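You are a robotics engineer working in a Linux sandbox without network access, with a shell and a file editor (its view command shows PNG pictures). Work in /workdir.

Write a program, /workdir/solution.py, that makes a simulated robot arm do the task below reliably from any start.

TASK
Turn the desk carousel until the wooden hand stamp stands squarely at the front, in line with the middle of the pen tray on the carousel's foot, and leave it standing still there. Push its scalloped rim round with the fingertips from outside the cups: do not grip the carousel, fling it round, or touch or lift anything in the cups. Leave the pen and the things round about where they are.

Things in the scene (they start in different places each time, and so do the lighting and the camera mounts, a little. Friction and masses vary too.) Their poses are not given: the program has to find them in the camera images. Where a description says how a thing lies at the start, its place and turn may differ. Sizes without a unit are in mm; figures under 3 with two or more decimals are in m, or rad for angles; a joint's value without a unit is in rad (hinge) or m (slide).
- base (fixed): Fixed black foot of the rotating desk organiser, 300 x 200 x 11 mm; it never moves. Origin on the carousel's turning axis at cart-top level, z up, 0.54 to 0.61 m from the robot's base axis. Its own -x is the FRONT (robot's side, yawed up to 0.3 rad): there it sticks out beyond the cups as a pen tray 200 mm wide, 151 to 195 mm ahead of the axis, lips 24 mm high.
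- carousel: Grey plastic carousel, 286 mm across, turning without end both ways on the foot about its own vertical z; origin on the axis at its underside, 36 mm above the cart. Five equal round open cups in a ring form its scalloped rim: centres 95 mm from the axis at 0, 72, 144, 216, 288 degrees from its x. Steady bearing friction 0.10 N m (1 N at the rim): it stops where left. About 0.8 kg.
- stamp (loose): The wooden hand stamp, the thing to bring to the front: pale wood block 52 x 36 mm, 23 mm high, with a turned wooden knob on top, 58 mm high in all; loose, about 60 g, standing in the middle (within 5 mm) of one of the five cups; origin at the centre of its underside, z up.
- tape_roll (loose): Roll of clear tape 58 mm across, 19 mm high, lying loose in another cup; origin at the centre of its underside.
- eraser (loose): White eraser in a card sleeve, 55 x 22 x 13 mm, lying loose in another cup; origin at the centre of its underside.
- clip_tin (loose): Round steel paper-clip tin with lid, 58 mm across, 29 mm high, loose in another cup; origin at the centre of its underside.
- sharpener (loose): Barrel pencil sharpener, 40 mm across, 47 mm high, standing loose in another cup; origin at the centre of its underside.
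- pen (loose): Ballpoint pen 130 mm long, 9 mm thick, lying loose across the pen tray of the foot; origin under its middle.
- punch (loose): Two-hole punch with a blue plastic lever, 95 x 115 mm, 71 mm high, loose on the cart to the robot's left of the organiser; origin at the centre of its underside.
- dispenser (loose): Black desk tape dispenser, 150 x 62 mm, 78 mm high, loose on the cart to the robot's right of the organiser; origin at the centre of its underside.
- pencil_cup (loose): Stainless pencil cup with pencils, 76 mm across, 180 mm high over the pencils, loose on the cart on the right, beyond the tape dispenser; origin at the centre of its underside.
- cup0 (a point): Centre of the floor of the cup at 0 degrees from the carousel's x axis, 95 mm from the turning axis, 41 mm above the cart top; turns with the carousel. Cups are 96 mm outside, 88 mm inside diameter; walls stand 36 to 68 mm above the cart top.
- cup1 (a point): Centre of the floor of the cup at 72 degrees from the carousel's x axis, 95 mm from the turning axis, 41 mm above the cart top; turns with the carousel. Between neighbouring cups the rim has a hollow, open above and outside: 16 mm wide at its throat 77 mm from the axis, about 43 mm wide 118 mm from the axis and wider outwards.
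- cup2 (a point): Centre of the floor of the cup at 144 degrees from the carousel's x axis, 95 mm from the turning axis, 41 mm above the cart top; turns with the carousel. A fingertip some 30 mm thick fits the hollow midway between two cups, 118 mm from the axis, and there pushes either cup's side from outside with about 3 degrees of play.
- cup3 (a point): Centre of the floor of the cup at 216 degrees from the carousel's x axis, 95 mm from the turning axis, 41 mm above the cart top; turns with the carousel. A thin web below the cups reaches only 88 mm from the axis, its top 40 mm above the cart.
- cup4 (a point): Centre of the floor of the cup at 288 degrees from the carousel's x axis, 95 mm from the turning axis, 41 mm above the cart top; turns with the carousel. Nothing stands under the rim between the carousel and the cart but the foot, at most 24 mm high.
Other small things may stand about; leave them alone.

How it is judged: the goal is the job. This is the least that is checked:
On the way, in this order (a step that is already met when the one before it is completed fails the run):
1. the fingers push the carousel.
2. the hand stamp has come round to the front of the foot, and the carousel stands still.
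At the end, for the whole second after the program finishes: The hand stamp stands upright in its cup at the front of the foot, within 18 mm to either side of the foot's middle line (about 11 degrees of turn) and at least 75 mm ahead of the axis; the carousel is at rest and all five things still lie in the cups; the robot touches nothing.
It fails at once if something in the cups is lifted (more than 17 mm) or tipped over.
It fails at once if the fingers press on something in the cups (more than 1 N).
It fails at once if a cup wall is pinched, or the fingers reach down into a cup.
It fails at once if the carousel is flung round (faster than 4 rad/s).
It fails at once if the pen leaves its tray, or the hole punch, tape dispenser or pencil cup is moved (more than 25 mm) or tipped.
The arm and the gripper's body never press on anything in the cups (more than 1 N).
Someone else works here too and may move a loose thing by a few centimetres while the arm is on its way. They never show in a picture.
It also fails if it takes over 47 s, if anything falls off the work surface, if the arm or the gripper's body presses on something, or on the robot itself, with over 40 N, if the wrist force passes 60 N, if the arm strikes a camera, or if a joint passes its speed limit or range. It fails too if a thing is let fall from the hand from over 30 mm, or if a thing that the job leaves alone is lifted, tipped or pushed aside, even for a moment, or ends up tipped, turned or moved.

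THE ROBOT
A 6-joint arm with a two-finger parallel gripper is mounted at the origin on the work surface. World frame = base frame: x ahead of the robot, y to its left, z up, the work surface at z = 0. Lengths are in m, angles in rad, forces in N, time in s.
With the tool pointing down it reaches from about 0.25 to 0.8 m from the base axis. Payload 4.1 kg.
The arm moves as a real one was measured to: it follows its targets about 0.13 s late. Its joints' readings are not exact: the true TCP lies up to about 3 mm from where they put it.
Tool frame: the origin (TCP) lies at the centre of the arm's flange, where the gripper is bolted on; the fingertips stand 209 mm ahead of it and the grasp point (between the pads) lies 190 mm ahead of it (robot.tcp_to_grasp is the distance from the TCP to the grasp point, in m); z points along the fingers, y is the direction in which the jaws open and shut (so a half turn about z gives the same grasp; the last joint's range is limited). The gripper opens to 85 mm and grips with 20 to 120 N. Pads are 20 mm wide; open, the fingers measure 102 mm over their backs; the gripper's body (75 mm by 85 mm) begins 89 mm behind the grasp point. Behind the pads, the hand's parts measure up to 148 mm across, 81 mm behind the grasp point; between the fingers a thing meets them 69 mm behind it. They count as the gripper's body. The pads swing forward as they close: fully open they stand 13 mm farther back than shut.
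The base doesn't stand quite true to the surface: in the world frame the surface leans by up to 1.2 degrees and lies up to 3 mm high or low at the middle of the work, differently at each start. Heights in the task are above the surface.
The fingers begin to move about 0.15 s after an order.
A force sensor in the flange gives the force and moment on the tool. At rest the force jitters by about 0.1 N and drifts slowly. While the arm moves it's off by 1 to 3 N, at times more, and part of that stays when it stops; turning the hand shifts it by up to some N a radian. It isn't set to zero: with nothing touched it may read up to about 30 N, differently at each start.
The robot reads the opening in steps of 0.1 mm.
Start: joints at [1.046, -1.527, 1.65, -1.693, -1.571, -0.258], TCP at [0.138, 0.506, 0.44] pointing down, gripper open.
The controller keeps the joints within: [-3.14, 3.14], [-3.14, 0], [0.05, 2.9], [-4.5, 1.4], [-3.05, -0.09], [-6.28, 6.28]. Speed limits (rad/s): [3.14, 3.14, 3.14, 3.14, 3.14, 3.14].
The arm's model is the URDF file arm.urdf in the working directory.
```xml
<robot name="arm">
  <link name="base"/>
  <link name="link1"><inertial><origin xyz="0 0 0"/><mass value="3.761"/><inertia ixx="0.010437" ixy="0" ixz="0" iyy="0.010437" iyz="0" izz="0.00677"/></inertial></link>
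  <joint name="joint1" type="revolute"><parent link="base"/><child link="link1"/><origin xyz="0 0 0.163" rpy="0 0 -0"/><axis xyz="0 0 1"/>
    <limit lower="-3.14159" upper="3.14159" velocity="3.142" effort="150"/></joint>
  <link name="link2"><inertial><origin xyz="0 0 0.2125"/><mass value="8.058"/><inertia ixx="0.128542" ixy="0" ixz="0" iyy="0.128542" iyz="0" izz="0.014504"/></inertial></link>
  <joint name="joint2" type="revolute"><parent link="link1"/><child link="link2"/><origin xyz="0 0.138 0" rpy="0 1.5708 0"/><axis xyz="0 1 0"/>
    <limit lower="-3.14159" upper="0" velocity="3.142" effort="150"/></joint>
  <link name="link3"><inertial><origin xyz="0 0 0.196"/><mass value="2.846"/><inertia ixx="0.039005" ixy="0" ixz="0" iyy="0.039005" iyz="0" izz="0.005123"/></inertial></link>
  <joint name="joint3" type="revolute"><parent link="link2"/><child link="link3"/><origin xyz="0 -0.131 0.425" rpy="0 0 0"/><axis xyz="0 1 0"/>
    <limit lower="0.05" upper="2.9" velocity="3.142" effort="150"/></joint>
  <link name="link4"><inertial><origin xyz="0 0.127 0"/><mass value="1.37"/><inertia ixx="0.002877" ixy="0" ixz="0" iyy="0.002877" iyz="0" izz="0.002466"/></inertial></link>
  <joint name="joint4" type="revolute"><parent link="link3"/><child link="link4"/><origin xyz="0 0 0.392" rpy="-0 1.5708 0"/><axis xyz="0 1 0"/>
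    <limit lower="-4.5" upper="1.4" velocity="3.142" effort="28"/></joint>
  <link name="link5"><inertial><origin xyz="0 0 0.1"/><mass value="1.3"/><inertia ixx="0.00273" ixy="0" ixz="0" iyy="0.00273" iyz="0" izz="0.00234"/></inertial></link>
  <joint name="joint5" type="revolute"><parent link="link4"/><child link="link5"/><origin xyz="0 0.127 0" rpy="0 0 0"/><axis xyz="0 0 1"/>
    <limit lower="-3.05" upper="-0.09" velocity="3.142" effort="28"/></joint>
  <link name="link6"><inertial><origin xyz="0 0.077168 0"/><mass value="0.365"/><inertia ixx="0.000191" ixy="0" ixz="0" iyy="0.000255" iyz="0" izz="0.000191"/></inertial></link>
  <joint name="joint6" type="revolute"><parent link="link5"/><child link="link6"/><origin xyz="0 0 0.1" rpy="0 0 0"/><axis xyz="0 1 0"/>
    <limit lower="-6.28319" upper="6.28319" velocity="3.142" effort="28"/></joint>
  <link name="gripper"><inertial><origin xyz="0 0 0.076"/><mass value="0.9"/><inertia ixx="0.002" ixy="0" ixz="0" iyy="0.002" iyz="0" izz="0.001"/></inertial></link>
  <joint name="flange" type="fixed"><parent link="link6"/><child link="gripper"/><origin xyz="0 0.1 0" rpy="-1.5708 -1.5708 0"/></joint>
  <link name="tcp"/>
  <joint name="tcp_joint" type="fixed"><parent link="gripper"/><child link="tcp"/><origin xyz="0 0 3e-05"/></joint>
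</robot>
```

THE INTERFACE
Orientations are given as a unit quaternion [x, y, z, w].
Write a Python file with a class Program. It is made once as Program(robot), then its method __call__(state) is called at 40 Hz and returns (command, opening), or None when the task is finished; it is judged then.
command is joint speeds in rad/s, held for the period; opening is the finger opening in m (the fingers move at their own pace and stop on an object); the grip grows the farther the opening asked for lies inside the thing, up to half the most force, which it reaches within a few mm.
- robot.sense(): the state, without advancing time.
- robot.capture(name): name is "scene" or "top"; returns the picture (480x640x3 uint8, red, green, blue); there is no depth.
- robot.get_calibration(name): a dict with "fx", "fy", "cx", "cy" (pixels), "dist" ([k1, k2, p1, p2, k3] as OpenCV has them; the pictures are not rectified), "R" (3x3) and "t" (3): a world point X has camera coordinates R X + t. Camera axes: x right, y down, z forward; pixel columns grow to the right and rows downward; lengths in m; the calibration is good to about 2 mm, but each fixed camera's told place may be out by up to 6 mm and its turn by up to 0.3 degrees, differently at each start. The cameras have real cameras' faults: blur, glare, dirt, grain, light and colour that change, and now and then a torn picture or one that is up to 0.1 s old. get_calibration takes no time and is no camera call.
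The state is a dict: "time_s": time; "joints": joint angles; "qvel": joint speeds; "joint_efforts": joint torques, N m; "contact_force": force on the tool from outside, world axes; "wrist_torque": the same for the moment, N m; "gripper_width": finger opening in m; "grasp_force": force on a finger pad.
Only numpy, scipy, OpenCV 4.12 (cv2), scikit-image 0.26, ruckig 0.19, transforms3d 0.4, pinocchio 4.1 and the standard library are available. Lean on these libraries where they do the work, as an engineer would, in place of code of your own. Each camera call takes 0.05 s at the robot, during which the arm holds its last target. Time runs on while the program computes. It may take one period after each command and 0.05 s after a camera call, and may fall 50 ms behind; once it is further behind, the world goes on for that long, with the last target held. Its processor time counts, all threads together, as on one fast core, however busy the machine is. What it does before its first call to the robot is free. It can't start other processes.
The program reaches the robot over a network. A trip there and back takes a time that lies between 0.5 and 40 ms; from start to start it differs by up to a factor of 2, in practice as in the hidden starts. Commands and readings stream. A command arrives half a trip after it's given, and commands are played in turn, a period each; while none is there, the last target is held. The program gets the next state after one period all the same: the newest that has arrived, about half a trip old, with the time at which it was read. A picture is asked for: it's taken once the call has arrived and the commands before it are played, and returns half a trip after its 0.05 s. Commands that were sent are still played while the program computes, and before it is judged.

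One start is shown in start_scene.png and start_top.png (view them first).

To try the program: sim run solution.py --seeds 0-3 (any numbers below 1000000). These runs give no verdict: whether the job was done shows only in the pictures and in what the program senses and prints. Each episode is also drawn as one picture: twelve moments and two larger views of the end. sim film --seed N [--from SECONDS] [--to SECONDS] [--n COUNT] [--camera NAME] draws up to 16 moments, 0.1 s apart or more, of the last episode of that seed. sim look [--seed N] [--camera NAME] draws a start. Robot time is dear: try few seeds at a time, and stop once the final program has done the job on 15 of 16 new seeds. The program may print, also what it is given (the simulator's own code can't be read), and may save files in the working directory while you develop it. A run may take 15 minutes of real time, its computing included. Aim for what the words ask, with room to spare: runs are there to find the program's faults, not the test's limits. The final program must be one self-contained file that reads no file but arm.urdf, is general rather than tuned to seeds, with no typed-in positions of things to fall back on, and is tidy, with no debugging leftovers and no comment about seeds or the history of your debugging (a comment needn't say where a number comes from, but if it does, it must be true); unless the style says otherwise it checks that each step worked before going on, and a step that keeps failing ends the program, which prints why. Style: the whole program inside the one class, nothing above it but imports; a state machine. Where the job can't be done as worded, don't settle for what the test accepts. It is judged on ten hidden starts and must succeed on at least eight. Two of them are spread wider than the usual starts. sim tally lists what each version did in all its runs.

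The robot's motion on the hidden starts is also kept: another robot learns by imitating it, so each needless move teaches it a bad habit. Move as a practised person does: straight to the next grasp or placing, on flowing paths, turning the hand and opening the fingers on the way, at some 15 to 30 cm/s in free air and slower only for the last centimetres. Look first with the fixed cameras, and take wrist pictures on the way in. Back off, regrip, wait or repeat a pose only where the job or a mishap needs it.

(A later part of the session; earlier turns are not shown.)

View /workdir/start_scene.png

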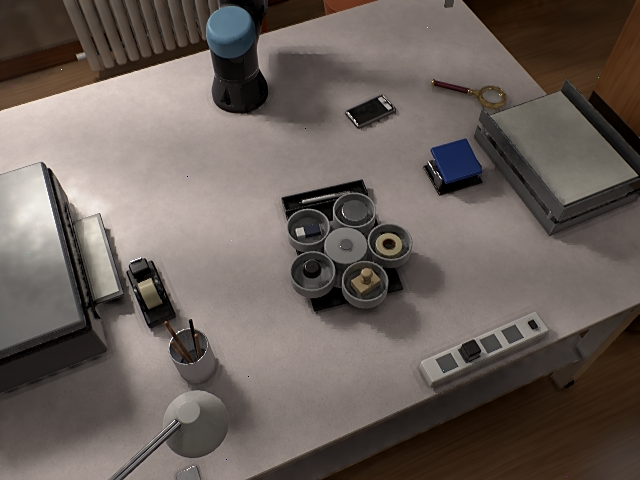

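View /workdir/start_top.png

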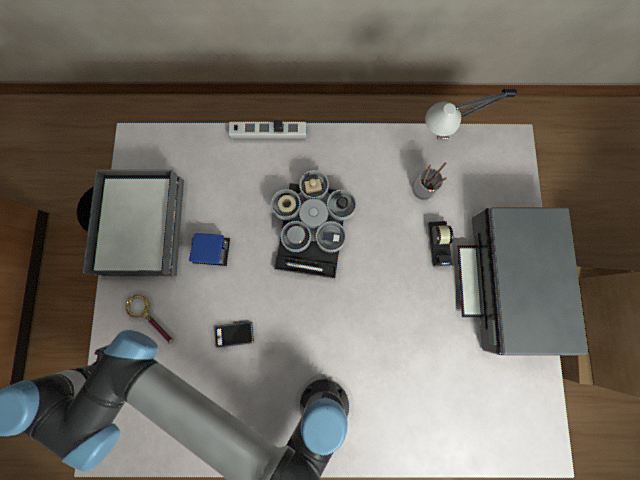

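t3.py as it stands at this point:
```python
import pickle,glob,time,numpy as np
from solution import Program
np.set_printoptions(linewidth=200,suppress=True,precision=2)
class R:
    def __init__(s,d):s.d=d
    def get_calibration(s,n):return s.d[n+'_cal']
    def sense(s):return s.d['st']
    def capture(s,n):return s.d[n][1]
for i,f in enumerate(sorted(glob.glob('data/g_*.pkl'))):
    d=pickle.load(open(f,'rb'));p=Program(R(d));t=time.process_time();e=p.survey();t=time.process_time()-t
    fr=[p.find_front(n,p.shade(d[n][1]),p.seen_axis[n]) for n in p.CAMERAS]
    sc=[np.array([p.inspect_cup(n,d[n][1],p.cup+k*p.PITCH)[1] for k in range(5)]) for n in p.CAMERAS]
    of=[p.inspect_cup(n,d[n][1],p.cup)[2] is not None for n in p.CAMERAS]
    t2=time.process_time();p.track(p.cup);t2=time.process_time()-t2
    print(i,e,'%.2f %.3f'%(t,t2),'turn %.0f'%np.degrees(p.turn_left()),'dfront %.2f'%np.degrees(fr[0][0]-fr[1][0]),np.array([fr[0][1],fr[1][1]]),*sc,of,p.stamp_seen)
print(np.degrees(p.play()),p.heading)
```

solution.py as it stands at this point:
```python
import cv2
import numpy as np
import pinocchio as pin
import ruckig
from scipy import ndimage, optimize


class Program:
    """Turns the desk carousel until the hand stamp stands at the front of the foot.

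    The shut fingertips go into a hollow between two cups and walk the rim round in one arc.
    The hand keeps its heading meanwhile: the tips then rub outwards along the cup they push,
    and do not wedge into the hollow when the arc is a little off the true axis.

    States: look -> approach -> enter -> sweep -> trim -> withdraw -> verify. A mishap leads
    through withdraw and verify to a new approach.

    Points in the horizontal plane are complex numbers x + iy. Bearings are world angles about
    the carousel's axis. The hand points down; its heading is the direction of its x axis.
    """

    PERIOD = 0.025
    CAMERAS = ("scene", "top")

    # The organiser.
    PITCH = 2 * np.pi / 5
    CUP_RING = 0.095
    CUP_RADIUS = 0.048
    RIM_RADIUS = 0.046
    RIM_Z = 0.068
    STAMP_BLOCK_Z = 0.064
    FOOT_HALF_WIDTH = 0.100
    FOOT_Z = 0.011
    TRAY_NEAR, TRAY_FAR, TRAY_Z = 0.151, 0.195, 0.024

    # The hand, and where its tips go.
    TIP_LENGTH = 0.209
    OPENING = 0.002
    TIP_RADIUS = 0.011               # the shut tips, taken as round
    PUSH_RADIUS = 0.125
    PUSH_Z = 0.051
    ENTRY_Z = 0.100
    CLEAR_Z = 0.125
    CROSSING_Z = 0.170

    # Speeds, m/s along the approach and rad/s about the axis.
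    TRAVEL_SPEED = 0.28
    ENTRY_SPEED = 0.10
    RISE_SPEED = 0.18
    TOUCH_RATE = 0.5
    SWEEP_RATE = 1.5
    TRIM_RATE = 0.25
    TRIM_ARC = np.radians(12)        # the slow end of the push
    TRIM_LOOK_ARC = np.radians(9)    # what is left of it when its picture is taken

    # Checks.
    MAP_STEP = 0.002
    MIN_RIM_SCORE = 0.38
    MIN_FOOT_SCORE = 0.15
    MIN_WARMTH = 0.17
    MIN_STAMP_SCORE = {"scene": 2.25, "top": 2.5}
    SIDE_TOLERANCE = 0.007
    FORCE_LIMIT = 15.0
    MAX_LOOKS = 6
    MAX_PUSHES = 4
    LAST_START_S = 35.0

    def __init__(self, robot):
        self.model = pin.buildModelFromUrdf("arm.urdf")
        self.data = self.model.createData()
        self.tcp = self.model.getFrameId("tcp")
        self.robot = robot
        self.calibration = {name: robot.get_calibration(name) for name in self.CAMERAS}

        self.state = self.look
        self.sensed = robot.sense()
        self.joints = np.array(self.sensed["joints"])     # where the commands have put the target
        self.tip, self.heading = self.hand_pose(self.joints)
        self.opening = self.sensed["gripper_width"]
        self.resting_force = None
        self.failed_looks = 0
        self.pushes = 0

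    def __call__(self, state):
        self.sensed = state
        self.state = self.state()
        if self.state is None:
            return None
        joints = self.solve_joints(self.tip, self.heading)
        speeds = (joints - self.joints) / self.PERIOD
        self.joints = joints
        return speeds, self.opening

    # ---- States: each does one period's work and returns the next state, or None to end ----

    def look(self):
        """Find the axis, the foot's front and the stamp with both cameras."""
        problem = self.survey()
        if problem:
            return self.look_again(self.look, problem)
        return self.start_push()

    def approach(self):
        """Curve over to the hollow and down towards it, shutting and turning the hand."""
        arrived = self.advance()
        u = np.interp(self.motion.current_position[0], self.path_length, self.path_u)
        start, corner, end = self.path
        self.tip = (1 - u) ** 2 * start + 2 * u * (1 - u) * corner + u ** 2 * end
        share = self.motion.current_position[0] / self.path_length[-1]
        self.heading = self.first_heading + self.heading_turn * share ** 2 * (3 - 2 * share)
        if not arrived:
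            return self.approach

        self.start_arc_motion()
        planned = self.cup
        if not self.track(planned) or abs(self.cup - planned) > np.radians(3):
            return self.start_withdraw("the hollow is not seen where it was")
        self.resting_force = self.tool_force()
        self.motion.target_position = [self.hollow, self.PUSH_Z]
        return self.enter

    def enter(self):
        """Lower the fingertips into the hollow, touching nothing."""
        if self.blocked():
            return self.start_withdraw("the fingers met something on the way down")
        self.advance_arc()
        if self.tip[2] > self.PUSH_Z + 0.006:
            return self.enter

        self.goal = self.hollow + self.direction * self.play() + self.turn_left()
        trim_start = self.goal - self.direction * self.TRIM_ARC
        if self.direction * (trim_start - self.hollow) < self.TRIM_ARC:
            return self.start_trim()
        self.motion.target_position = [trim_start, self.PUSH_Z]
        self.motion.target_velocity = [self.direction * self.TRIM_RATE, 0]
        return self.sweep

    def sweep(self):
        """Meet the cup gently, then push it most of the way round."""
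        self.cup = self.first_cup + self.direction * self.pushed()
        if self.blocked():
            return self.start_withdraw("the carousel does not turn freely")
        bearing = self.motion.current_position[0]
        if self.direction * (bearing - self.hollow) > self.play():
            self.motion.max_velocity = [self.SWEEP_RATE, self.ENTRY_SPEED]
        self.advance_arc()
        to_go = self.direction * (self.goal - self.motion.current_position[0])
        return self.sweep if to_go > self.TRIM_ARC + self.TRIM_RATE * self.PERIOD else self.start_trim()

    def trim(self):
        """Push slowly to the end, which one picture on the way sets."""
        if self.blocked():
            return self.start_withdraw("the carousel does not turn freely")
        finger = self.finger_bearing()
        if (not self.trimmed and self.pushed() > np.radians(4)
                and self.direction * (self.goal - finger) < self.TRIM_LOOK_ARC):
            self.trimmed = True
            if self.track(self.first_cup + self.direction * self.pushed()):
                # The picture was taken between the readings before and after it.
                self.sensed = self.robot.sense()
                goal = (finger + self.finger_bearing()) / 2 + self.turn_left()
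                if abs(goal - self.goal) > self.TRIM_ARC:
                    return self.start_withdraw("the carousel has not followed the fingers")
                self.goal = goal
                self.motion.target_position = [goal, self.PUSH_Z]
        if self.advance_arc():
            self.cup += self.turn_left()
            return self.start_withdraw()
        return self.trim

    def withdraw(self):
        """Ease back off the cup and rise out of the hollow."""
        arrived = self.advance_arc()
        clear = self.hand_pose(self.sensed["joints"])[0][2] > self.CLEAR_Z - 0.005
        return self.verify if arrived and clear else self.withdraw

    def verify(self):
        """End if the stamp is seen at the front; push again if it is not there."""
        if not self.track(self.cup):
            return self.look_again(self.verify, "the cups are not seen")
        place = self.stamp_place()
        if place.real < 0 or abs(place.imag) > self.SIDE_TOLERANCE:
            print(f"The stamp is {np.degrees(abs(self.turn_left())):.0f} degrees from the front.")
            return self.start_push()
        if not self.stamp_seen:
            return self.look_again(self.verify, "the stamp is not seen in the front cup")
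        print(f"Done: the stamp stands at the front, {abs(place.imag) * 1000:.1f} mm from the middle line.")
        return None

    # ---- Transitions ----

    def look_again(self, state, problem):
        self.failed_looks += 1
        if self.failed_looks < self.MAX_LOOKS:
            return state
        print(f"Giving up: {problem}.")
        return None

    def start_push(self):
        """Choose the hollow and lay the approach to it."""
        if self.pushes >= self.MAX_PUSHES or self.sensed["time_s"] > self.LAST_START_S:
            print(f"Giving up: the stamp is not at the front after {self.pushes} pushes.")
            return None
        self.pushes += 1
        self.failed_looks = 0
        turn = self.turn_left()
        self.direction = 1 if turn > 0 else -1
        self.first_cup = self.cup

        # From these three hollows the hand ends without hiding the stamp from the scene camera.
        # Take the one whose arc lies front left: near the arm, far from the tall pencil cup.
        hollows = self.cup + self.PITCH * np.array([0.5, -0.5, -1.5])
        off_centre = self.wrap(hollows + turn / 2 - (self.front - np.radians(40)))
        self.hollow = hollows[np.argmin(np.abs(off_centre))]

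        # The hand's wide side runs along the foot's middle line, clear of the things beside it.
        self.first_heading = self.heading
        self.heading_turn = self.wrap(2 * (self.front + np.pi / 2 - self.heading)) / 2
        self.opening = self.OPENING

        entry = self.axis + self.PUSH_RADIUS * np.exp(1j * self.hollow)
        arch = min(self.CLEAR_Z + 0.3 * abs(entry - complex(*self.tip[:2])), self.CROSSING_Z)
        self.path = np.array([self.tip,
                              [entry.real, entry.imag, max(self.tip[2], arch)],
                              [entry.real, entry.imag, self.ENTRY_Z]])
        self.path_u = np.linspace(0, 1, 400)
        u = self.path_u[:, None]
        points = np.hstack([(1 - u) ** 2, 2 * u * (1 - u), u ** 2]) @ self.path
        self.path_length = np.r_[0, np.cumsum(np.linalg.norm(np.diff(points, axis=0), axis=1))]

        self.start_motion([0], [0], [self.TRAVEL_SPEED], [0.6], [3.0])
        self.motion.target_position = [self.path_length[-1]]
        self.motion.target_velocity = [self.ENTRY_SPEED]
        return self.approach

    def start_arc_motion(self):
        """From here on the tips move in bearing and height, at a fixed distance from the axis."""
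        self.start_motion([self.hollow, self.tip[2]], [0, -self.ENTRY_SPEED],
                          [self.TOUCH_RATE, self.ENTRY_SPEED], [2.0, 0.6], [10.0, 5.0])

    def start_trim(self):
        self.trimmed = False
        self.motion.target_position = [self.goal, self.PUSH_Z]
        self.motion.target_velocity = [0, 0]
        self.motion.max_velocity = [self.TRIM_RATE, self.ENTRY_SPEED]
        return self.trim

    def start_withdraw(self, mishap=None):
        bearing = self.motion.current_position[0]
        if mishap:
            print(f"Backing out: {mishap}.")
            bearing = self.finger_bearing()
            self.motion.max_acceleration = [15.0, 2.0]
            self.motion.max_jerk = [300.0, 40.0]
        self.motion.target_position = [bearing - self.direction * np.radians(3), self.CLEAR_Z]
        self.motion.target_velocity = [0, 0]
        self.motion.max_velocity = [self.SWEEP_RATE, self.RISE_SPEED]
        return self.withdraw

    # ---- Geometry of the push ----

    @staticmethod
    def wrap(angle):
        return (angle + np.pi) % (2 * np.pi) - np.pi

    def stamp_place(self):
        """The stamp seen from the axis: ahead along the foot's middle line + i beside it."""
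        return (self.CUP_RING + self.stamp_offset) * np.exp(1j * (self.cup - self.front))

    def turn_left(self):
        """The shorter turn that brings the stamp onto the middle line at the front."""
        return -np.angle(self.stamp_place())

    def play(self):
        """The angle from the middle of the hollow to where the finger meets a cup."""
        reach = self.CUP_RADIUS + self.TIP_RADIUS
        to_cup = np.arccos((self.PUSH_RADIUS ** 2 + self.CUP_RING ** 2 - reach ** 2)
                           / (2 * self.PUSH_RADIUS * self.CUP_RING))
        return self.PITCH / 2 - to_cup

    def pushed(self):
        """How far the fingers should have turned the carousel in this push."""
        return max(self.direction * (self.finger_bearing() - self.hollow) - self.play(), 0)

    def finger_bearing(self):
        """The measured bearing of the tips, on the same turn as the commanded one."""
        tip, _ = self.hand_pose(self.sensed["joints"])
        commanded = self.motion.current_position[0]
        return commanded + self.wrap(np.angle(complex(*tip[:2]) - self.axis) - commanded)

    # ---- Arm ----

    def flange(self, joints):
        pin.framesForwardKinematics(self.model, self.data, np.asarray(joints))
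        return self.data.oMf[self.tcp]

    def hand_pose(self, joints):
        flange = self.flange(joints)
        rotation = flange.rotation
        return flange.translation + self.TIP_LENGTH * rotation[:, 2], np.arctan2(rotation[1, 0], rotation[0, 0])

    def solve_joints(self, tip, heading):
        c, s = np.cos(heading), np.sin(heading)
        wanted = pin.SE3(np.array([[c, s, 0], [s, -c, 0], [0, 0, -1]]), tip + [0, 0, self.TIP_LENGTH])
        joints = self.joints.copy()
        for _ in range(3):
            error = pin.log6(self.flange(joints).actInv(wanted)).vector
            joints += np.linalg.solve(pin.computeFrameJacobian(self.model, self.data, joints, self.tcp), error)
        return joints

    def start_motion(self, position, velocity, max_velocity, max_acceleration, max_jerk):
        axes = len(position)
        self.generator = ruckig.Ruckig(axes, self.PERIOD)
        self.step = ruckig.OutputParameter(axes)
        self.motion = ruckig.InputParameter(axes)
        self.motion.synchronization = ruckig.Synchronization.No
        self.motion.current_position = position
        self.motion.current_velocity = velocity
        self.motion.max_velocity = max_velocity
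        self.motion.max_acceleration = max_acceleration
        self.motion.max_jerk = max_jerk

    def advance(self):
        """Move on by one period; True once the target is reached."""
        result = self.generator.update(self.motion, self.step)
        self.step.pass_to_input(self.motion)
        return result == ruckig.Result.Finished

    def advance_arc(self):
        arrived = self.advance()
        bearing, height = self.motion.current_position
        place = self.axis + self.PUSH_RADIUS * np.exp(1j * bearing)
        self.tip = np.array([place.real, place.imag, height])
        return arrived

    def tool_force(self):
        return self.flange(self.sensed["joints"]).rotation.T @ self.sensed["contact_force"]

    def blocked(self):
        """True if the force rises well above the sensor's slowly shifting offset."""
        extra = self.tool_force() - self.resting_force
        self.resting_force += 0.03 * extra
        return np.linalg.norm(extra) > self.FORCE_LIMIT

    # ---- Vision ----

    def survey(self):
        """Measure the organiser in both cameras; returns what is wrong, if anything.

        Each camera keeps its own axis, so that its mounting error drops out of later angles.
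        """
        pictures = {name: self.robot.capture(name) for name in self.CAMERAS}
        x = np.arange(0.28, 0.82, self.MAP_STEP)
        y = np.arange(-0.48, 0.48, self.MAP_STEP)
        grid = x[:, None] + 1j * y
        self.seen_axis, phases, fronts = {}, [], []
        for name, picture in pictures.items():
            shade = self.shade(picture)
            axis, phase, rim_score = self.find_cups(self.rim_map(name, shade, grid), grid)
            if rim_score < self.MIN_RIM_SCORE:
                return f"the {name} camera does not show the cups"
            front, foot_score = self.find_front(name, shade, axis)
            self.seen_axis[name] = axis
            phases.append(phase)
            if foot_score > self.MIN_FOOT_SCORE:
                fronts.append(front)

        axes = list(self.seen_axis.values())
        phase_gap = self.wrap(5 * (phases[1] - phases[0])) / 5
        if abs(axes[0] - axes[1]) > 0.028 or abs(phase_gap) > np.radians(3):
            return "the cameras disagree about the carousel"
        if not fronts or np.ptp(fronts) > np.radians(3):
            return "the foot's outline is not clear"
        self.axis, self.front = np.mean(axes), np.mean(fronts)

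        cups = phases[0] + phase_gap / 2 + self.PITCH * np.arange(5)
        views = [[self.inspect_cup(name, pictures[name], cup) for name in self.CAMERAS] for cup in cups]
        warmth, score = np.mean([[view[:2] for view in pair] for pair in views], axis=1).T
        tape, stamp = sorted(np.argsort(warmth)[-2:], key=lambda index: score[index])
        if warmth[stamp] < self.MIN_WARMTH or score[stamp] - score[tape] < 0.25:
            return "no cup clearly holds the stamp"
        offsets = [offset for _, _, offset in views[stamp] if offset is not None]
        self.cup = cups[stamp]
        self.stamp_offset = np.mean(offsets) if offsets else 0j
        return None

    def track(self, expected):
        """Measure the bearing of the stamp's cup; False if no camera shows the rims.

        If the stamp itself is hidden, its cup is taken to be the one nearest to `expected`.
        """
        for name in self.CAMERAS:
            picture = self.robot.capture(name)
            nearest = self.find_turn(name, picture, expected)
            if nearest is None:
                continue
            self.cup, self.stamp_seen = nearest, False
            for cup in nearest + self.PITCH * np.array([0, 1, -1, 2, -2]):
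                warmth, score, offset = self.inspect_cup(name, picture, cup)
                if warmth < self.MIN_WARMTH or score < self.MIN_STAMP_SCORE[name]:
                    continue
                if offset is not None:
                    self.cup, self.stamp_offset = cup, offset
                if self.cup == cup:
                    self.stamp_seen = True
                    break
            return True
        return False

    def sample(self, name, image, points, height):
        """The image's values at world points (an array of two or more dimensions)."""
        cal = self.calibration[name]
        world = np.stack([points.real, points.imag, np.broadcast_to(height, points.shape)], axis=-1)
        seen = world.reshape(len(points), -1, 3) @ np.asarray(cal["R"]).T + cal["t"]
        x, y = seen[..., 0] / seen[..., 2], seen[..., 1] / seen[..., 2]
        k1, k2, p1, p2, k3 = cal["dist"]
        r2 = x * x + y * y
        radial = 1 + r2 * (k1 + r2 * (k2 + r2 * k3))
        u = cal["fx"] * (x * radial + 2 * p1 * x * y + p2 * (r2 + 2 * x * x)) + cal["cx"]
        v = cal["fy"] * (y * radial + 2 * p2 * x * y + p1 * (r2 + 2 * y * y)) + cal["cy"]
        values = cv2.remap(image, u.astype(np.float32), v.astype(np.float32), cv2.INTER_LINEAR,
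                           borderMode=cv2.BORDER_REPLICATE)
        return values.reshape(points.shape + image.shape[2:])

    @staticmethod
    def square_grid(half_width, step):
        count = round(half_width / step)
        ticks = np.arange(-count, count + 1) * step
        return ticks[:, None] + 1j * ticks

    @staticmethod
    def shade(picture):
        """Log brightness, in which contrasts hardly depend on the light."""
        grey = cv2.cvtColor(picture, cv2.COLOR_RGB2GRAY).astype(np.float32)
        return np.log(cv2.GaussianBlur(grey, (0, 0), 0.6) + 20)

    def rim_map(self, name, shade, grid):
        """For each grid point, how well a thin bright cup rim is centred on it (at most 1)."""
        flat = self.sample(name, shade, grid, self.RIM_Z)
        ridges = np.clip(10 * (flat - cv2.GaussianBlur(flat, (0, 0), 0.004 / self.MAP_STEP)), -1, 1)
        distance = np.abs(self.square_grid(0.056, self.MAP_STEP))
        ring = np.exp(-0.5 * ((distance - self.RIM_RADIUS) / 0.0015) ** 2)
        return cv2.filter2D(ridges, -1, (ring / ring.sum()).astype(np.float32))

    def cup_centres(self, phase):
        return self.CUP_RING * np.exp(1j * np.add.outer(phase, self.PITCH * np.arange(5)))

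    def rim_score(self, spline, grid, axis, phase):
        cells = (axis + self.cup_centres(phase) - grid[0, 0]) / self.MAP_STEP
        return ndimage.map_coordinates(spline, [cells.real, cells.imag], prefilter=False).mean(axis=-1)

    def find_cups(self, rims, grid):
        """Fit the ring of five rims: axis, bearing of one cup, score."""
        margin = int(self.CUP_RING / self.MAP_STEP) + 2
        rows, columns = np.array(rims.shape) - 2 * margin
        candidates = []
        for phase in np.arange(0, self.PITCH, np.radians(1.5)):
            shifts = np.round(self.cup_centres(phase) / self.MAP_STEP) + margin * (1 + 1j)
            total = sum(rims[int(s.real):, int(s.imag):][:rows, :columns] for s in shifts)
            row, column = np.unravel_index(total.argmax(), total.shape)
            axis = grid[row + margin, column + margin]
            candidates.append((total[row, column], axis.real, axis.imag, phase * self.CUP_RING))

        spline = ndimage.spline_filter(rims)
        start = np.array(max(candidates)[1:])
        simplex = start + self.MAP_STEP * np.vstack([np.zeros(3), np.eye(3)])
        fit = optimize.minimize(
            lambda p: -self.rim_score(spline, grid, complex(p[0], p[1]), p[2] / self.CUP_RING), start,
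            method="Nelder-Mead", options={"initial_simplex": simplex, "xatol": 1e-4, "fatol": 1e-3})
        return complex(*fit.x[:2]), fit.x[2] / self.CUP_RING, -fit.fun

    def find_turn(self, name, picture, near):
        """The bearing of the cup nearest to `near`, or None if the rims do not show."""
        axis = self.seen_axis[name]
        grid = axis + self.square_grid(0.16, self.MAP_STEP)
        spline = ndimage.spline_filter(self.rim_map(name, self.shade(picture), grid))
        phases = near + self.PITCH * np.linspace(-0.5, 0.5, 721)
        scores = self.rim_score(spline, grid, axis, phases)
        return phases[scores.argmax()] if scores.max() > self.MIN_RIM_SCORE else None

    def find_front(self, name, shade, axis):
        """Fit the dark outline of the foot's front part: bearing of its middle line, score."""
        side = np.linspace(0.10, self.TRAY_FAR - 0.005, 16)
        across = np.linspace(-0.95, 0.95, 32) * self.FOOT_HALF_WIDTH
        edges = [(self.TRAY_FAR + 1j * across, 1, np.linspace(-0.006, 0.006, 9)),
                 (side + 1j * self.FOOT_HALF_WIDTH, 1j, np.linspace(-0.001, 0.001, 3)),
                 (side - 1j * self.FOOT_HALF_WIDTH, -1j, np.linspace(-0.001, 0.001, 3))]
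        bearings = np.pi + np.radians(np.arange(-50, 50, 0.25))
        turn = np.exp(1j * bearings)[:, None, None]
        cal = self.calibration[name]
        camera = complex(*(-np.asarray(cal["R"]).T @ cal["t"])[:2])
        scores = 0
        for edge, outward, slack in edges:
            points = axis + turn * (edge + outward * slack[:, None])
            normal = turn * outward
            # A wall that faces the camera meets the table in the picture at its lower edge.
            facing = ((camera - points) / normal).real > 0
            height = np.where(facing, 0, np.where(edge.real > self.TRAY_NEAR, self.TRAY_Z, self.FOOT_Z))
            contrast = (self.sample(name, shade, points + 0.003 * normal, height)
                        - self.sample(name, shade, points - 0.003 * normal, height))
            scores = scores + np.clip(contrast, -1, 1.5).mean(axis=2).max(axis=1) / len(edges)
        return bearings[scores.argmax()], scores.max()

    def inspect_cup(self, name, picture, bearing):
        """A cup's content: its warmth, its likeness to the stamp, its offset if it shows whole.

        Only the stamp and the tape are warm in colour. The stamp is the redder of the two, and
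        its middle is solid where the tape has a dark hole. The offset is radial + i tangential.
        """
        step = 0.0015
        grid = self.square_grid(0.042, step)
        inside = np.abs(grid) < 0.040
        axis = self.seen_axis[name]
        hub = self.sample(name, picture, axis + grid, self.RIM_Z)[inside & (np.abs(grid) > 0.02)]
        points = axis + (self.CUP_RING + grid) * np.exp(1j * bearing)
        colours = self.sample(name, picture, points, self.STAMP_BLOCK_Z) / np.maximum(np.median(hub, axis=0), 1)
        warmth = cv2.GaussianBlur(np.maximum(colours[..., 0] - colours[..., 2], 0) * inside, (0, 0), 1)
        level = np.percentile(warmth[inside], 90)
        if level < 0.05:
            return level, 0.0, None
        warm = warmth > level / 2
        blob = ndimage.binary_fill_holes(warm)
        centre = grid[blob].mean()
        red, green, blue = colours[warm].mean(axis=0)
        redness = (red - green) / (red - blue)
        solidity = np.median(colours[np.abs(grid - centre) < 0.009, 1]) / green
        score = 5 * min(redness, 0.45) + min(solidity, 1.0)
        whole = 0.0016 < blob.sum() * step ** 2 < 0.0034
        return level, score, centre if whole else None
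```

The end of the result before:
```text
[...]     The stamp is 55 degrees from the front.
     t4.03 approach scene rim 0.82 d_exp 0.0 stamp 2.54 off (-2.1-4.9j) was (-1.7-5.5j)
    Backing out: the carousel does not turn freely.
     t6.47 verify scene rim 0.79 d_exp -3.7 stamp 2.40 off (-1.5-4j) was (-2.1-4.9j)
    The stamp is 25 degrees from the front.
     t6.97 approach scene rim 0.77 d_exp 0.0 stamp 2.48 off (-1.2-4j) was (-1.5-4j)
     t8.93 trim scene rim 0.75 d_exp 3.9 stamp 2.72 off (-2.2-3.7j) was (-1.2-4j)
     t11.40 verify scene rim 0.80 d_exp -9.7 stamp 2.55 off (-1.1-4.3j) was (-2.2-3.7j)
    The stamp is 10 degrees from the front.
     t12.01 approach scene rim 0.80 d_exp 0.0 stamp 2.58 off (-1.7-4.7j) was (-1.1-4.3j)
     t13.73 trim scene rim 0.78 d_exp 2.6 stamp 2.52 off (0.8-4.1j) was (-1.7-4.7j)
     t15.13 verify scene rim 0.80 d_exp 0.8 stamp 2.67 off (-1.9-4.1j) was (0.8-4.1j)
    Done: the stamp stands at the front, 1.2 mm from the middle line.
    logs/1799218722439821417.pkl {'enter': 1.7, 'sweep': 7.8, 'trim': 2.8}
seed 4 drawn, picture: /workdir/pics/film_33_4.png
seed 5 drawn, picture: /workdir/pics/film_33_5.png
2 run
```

```bash
cd /workdir; python - <<'E'
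s=open('solution.py').read()
def rep(a,b):
    global s
    assert s.count(a)==1,(s.count(a),a)
    s=s.replace(a,b)
def between(a,b,new):
    global s
    i=s.index(a);j=s.index(b,i);s=s[:i]+new+s[j:]
between("        warmth, score = np.mean(","        offsets = [",'''        warmth, score = np.array([[view[:2] for view in pair] for pair in views]).transpose(2, 0, 1)
        likeness = np.average(score, axis=1, weights=warmth + 1e-6)
        likeness[warmth.mean(axis=1) < self.MIN_WARMTH] = -1
        other, stamp = sorted(np.argsort(warmth.sum(axis=1))[-2:], key=lambda index: likeness[index])
        if likeness[stamp] < max(0, likeness[other] + 0.25):
            return "no cup clearly holds the stamp"
''')
between("            self.cup, self.stamp_seen = nearest","            return True\n        return False",'''            cups = nearest + self.PITCH * np.array([0, 1, -1, 2, -2])
            views = [self.inspect_cup(name, picture, cup) for cup in cups]
            like_stamp = [warmth > self.MIN_WARMTH and likeness > 0 for warmth, likeness, _ in views]
            warmest = np.argmax([view[0] for view in views])
            elsewhere = not like_stamp[0] and like_stamp[warmest] and views[warmest][2] is not None
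            index = warmest if elsewhere else 0
            self.cup, self.stamp_seen = cups[index], like_stamp[index]
            if self.stamp_seen and views[index][2] is not None:
                self.stamp_offset = views[index][2]
''')
rep("return level, 0.0, None","return level, -1.0, None")
rep("score = 5 * min(redness, 0.45) + min(solidity, 1.0)","likeness = 5 * min(redness, 0.45) + min(solidity, 1.0) - self.MIN_STAMP_SCORE[name]")
rep("return level, score, centre","return level, likeness, centre")
rep("""The offset is radial + i tangential.
""","""Likeness is positive for the stamp.
        The offset is radial + i tangential.
""")
s=s.replace("turn_left()","remaining_turn()").replace("def turn_left","def remaining_turn")
rep("""        self.resting_force = None
        self.failed_looks = 0
        self.pushes = 0
""","""        self.failed_looks = 0
        self.pushes = 0

        # What has been seen: bearings of the front and of the stamp's cup, the stamp in that cup.
        self.axis = self.front = self.cup = self.stamp_offset = None
        self.seen_axis = {}
        self.stamp_seen = False

        # The push under way.
        self.direction = self.first_cup = self.hollow = self.goal = None
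        self.path = self.path_u = self.path_length = self.first_heading = self.heading_turn = None
        self.generator = self.motion = self.step = self.resting_force = None
        self.trimmed = False
""")
rep("self.seen_axis, phases, fronts = {}, [], []","phases, fronts = [], []")
open('solution.py','w').write(s)
E
sed -i 's/turn_left/remaining_turn/' t3.py tail.txt; python t3.py | awk '{print $1,$2,$6,$NF}' | paste - - - -; sed -n 1,330p solution.py
```

```text
0 None -153 True	1 None 104 True	2 None 84 True	3 None 88 True
4 None -55 True	5 None 160 True	6 None 93 True	7 None -133 True
8 None 54 True	9 None -92 True	10 None 97 True	11 None -82 True
12 None -77 True	13 None -59 True	14 None 122 True	15 None -140 True
16 None -134 True	17 None 110 True	18 None 161 True	19 None 169 True
20 None -64 True	21 None -77 True	22 None -105 True	23 None 125 True
9.040387174173976 1.3039956747690047  1.3039956747690047			
import cv2
import numpy as np
import pinocchio as pin
import ruckig
from scipy import ndimage, optimize


class Program:
    """Turns the desk carousel until the hand stamp stands at the front of the foot.

    The shut fingertips go into a hollow between two cups and walk the rim round in one arc.
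    The hand keeps its heading meanwhile: the tips then rub outwards along the cup they push,
    and do not wedge into the hollow when the arc is a little off the true axis.

    States: look -> approach -> enter -> sweep -> trim -> withdraw -> verify. A mishap leads
    through withdraw and verify to a new approach.

    Points in the horizontal plane are complex numbers x + iy. Bearings are world angles about
    the carousel's axis. The hand points down; its heading is the direction of its x axis.
    """

    PERIOD = 0.025
    CAMERAS = ("scene", "top")

    # The organiser.
    PITCH = 2 * np.pi / 5
    CUP_RING = 0.095
    CUP_RADIUS = 0.048
    RIM_RADIUS = 0.046
    RIM_Z = 0.068
    STAMP_BLOCK_Z = 0.064
    FOOT_HALF_WIDTH = 0.100
    FOOT_Z = 0.011
    TRAY_NEAR, TRAY_FAR, TRAY_Z = 0.151, 0.195, 0.024

    # The hand, and where its tips go.
    TIP_LENGTH = 0.209
    OPENING = 0.002
    TIP_RADIUS = 0.011               # the shut tips, taken as round
    PUSH_RADIUS = 0.125
    PUSH_Z = 0.051
    ENTRY_Z = 0.100
    CLEAR_Z = 0.125
    CROSSING_Z = 0.170

    # Speeds, m/s along the approach and rad/s about the axis.
    TRAVEL_SPEED = 0.28
    ENTRY_SPEED = 0.10
    RISE_SPEED = 0.18
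    TOUCH_RATE = 0.5
    SWEEP_RATE = 1.5
    TRIM_RATE = 0.25
    TRIM_ARC = np.radians(12)        # the slow end of the push
    TRIM_LOOK_ARC = np.radians(9)    # what is left of it when its picture is taken

    # Checks.
    MAP_STEP = 0.002
    MIN_RIM_SCORE = 0.38
    MIN_FOOT_SCORE = 0.15
    MIN_WARMTH = 0.17
    MIN_STAMP_SCORE = {"scene": 2.25, "top": 2.5}
    SIDE_TOLERANCE = 0.007
    FORCE_LIMIT = 15.0
    MAX_LOOKS = 6
    MAX_PUSHES = 4
    LAST_START_S = 35.0

    def __init__(self, robot):
        self.model = pin.buildModelFromUrdf("arm.urdf")
        self.data = self.model.createData()
        self.tcp = self.model.getFrameId("tcp")
        self.robot = robot
        self.calibration = {name: robot.get_calibration(name) for name in self.CAMERAS}

        self.state = self.look
        self.sensed = robot.sense()
        self.joints = np.array(self.sensed["joints"])     # where the commands have put the target
        self.tip, self.heading = self.hand_pose(self.joints)
        self.opening = self.sensed["gripper_width"]
        self.failed_looks = 0
        self.pushes = 0

        # What has been seen: bearings of the front and of the stamp's cup, the stamp in that cup.
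        self.axis = self.front = self.cup = self.stamp_offset = None
        self.seen_axis = {}
        self.stamp_seen = False

        # The push under way.
        self.direction = self.first_cup = self.hollow = self.goal = None
        self.path = self.path_u = self.path_length = self.first_heading = self.heading_turn = None
        self.generator = self.motion = self.step = self.resting_force = None
        self.trimmed = False

    def __call__(self, state):
        self.sensed = state
        self.state = self.state()
        if self.state is None:
            return None
        joints = self.solve_joints(self.tip, self.heading)
        speeds = (joints - self.joints) / self.PERIOD
        self.joints = joints
        return speeds, self.opening

    # ---- States: each does one period's work and returns the next state, or None to end ----

    def look(self):
        """Find the axis, the foot's front and the stamp with both cameras."""
        problem = self.survey()
        if problem:
            return self.look_again(self.look, problem)
        return self.start_push()

    def approach(self):
        """Curve over to the hollow and down towards it, shutting and turning the hand."""
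        arrived = self.advance()
        u = np.interp(self.motion.current_position[0], self.path_length, self.path_u)
        start, corner, end = self.path
        self.tip = (1 - u) ** 2 * start + 2 * u * (1 - u) * corner + u ** 2 * end
        share = self.motion.current_position[0] / self.path_length[-1]
        self.heading = self.first_heading + self.heading_turn * share ** 2 * (3 - 2 * share)
        if not arrived:
            return self.approach

        self.start_arc_motion()
        planned = self.cup
        if not self.track(planned) or abs(self.cup - planned) > np.radians(3):
            return self.start_withdraw("the hollow is not seen where it was")
        self.resting_force = self.tool_force()
        self.motion.target_position = [self.hollow, self.PUSH_Z]
        return self.enter

    def enter(self):
        """Lower the fingertips into the hollow, touching nothing."""
        if self.blocked():
            return self.start_withdraw("the fingers met something on the way down")
        self.advance_arc()
        if self.tip[2] > self.PUSH_Z + 0.006:
            return self.enter

        self.goal = self.hollow + self.direction * self.play() + self.remaining_turn()
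        trim_start = self.goal - self.direction * self.TRIM_ARC
        if self.direction * (trim_start - self.hollow) < self.TRIM_ARC:
            return self.start_trim()
        self.motion.target_position = [trim_start, self.PUSH_Z]
        self.motion.target_velocity = [self.direction * self.TRIM_RATE, 0]
        return self.sweep

    def sweep(self):
        """Meet the cup gently, then push it most of the way round."""
        self.cup = self.first_cup + self.direction * self.pushed()
        if self.blocked():
            return self.start_withdraw("the carousel does not turn freely")
        bearing = self.motion.current_position[0]
        if self.direction * (bearing - self.hollow) > self.play():
            self.motion.max_velocity = [self.SWEEP_RATE, self.ENTRY_SPEED]
        self.advance_arc()
        to_go = self.direction * (self.goal - self.motion.current_position[0])
        return self.sweep if to_go > self.TRIM_ARC + self.TRIM_RATE * self.PERIOD else self.start_trim()

    def trim(self):
        """Push slowly to the end, which one picture on the way sets."""
        if self.blocked():
            return self.start_withdraw("the carousel does not turn freely")
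        finger = self.finger_bearing()
        if (not self.trimmed and self.pushed() > np.radians(4)
                and self.direction * (self.goal - finger) < self.TRIM_LOOK_ARC):
            self.trimmed = True
            if self.track(self.first_cup + self.direction * self.pushed()):
                # The picture was taken between the readings before and after it.
                self.sensed = self.robot.sense()
                goal = (finger + self.finger_bearing()) / 2 + self.remaining_turn()
                if abs(goal - self.goal) > self.TRIM_ARC:
                    return self.start_withdraw("the carousel has not followed the fingers")
                self.goal = goal
                self.motion.target_position = [goal, self.PUSH_Z]
        if self.advance_arc():
            self.cup += self.remaining_turn()
            return self.start_withdraw()
        return self.trim

    def withdraw(self):
        """Ease back off the cup and rise out of the hollow."""
        arrived = self.advance_arc()
        clear = self.hand_pose(self.sensed["joints"])[0][2] > self.CLEAR_Z - 0.005
        return self.verify if arrived and clear else self.withdraw

    def verify(self):
        """End if the stamp is seen at the front; push again if it is not there."""
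        if not self.track(self.cup):
            return self.look_again(self.verify, "the cups are not seen")
        place = self.stamp_place()
        if place.real < 0 or abs(place.imag) > self.SIDE_TOLERANCE:
            print(f"The stamp is {np.degrees(abs(self.remaining_turn())):.0f} degrees from the front.")
            return self.start_push()
        if not self.stamp_seen:
            return self.look_again(self.verify, "the stamp is not seen in the front cup")
        print(f"Done: the stamp stands at the front, {abs(place.imag) * 1000:.1f} mm from the middle line.")
        return None

    # ---- Transitions ----

    def look_again(self, state, problem):
        self.failed_looks += 1
        if self.failed_looks < self.MAX_LOOKS:
            return state
        print(f"Giving up: {problem}.")
        return None

    def start_push(self):
        """Choose the hollow and lay the approach to it."""
        if self.pushes >= self.MAX_PUSHES or self.sensed["time_s"] > self.LAST_START_S:
            print(f"Giving up: the stamp is not at the front after {self.pushes} pushes.")
            return None
        self.pushes += 1
        self.failed_looks = 0
        turn = self.remaining_turn()
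        self.direction = 1 if turn > 0 else -1
        self.first_cup = self.cup

        # From these three hollows the hand ends without hiding the stamp from the scene camera.
        # Take the one whose arc lies front left: near the arm, far from the tall pencil cup.
        hollows = self.cup + self.PITCH * np.array([0.5, -0.5, -1.5])
        off_centre = self.wrap(hollows + turn / 2 - (self.front - np.radians(40)))
        self.hollow = hollows[np.argmin(np.abs(off_centre))]

        # The hand's wide side runs along the foot's middle line, clear of the things beside it.
        self.first_heading = self.heading
        self.heading_turn = self.wrap(2 * (self.front + np.pi / 2 - self.heading)) / 2
        self.opening = self.OPENING

        entry = self.axis + self.PUSH_RADIUS * np.exp(1j * self.hollow)
        arch = min(self.CLEAR_Z + 0.3 * abs(entry - complex(*self.tip[:2])), self.CROSSING_Z)
        self.path = np.array([self.tip,
                              [entry.real, entry.imag, max(self.tip[2], arch)],
                              [entry.real, entry.imag, self.ENTRY_Z]])
        self.path_u = np.linspace(0, 1, 400)
        u = self.path_u[:, None]
        points = np.hstack([(1 - u) ** 2, 2 * u * (1 - u), u ** 2]) @ self.path
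        self.path_length = np.r_[0, np.cumsum(np.linalg.norm(np.diff(points, axis=0), axis=1))]

        self.start_motion([0], [0], [self.TRAVEL_SPEED], [0.6], [3.0])
        self.motion.target_position = [self.path_length[-1]]
        self.motion.target_velocity = [self.ENTRY_SPEED]
        return self.approach

    def start_arc_motion(self):
        """From here on the tips move in bearing and height, at a fixed distance from the axis."""
        self.start_motion([self.hollow, self.tip[2]], [0, -self.ENTRY_SPEED],
                          [self.TOUCH_RATE, self.ENTRY_SPEED], [2.0, 0.6], [10.0, 5.0])

    def start_trim(self):
        self.trimmed = False
        self.motion.target_position = [self.goal, self.PUSH_Z]
        self.motion.target_velocity = [0, 0]
        self.motion.max_velocity = [self.TRIM_RATE, self.ENTRY_SPEED]
        return self.trim

    def start_withdraw(self, mishap=None):
        bearing = self.motion.current_position[0]
        if mishap:
            print(f"Backing out: {mishap}.")
            bearing = self.finger_bearing()
            self.motion.max_acceleration = [15.0, 2.0]
            self.motion.max_jerk = [300.0, 40.0]
        self.motion.target_position = [bearing - self.direction * np.radians(3), self.CLEAR_Z]
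        self.motion.target_velocity = [0, 0]
        self.motion.max_velocity = [self.SWEEP_RATE, self.RISE_SPEED]
        return self.withdraw

    # ---- Geometry of the push ----

    @staticmethod
    def wrap(angle):
        return (angle + np.pi) % (2 * np.pi) - np.pi

    def stamp_place(self):
        """The stamp seen from the axis: ahead along the foot's middle line + i beside it."""
        return (self.CUP_RING + self.stamp_offset) * np.exp(1j * (self.cup - self.front))

    def remaining_turn(self):
        """The shorter turn that brings the stamp onto the middle line at the front."""
        return -np.angle(self.stamp_place())

    def play(self):
        """The angle from the middle of the hollow to where the finger meets a cup."""
        reach = self.CUP_RADIUS + self.TIP_RADIUS
        to_cup = np.arccos((self.PUSH_RADIUS ** 2 + self.CUP_RING ** 2 - reach ** 2)
                           / (2 * self.PUSH_RADIUS * self.CUP_RING))
        return self.PITCH / 2 - to_cup

    def pushed(self):
        """How far the fingers should have turned the carousel in this push."""
        return max(self.direction * (self.finger_bearing() - self.hollow) - self.play(), 0)

    def finger_bearing(self):
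        """The measured bearing of the tips, on the same turn as the commanded one."""
        tip, _ = self.hand_pose(self.sensed["joints"])
        commanded = self.motion.current_position[0]
        return commanded + self.wrap(np.angle(complex(*tip[:2]) - self.axis) - commanded)

    # ---- Arm ----

    def flange(self, joints):
        pin.framesForwardKinematics(self.model, self.data, np.asarray(joints))
        return self.data.oMf[self.tcp]

    def hand_pose(self, joints):
        flange = self.flange(joints)
        rotation = flange.rotation
        return flange.translation + self.TIP_LENGTH * rotation[:, 2], np.arctan2(rotation[1, 0], rotation[0, 0])

    def solve_joints(self, tip, heading):
        c, s = np.cos(heading), np.sin(heading)
        wanted = pin.SE3(np.array([[c, s, 0], [s, -c, 0], [0, 0, -1]]), tip + [0, 0, self.TIP_LENGTH])
        joints = self.joints.copy()
        for _ in range(3):
            error = pin.log6(self.flange(joints).actInv(wanted)).vector
            joints += np.linalg.solve(pin.computeFrameJacobian(self.model, self.data, joints, self.tcp), error)
        return joints

    def start_motion(self, position, velocity, max_velocity, max_acceleration, max_jerk):
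        axes = len(position)
        self.generator = ruckig.Ruckig(axes, self.PERIOD)
        self.step = ruckig.OutputParameter(axes)
        self.motion = ruckig.InputParameter(axes)
        self.motion.synchronization = ruckig.Synchronization.No
        self.motion.current_position = position
        self.motion.current_velocity = velocity
        self.motion.max_velocity = max_velocity
        self.motion.max_acceleration = max_acceleration
```

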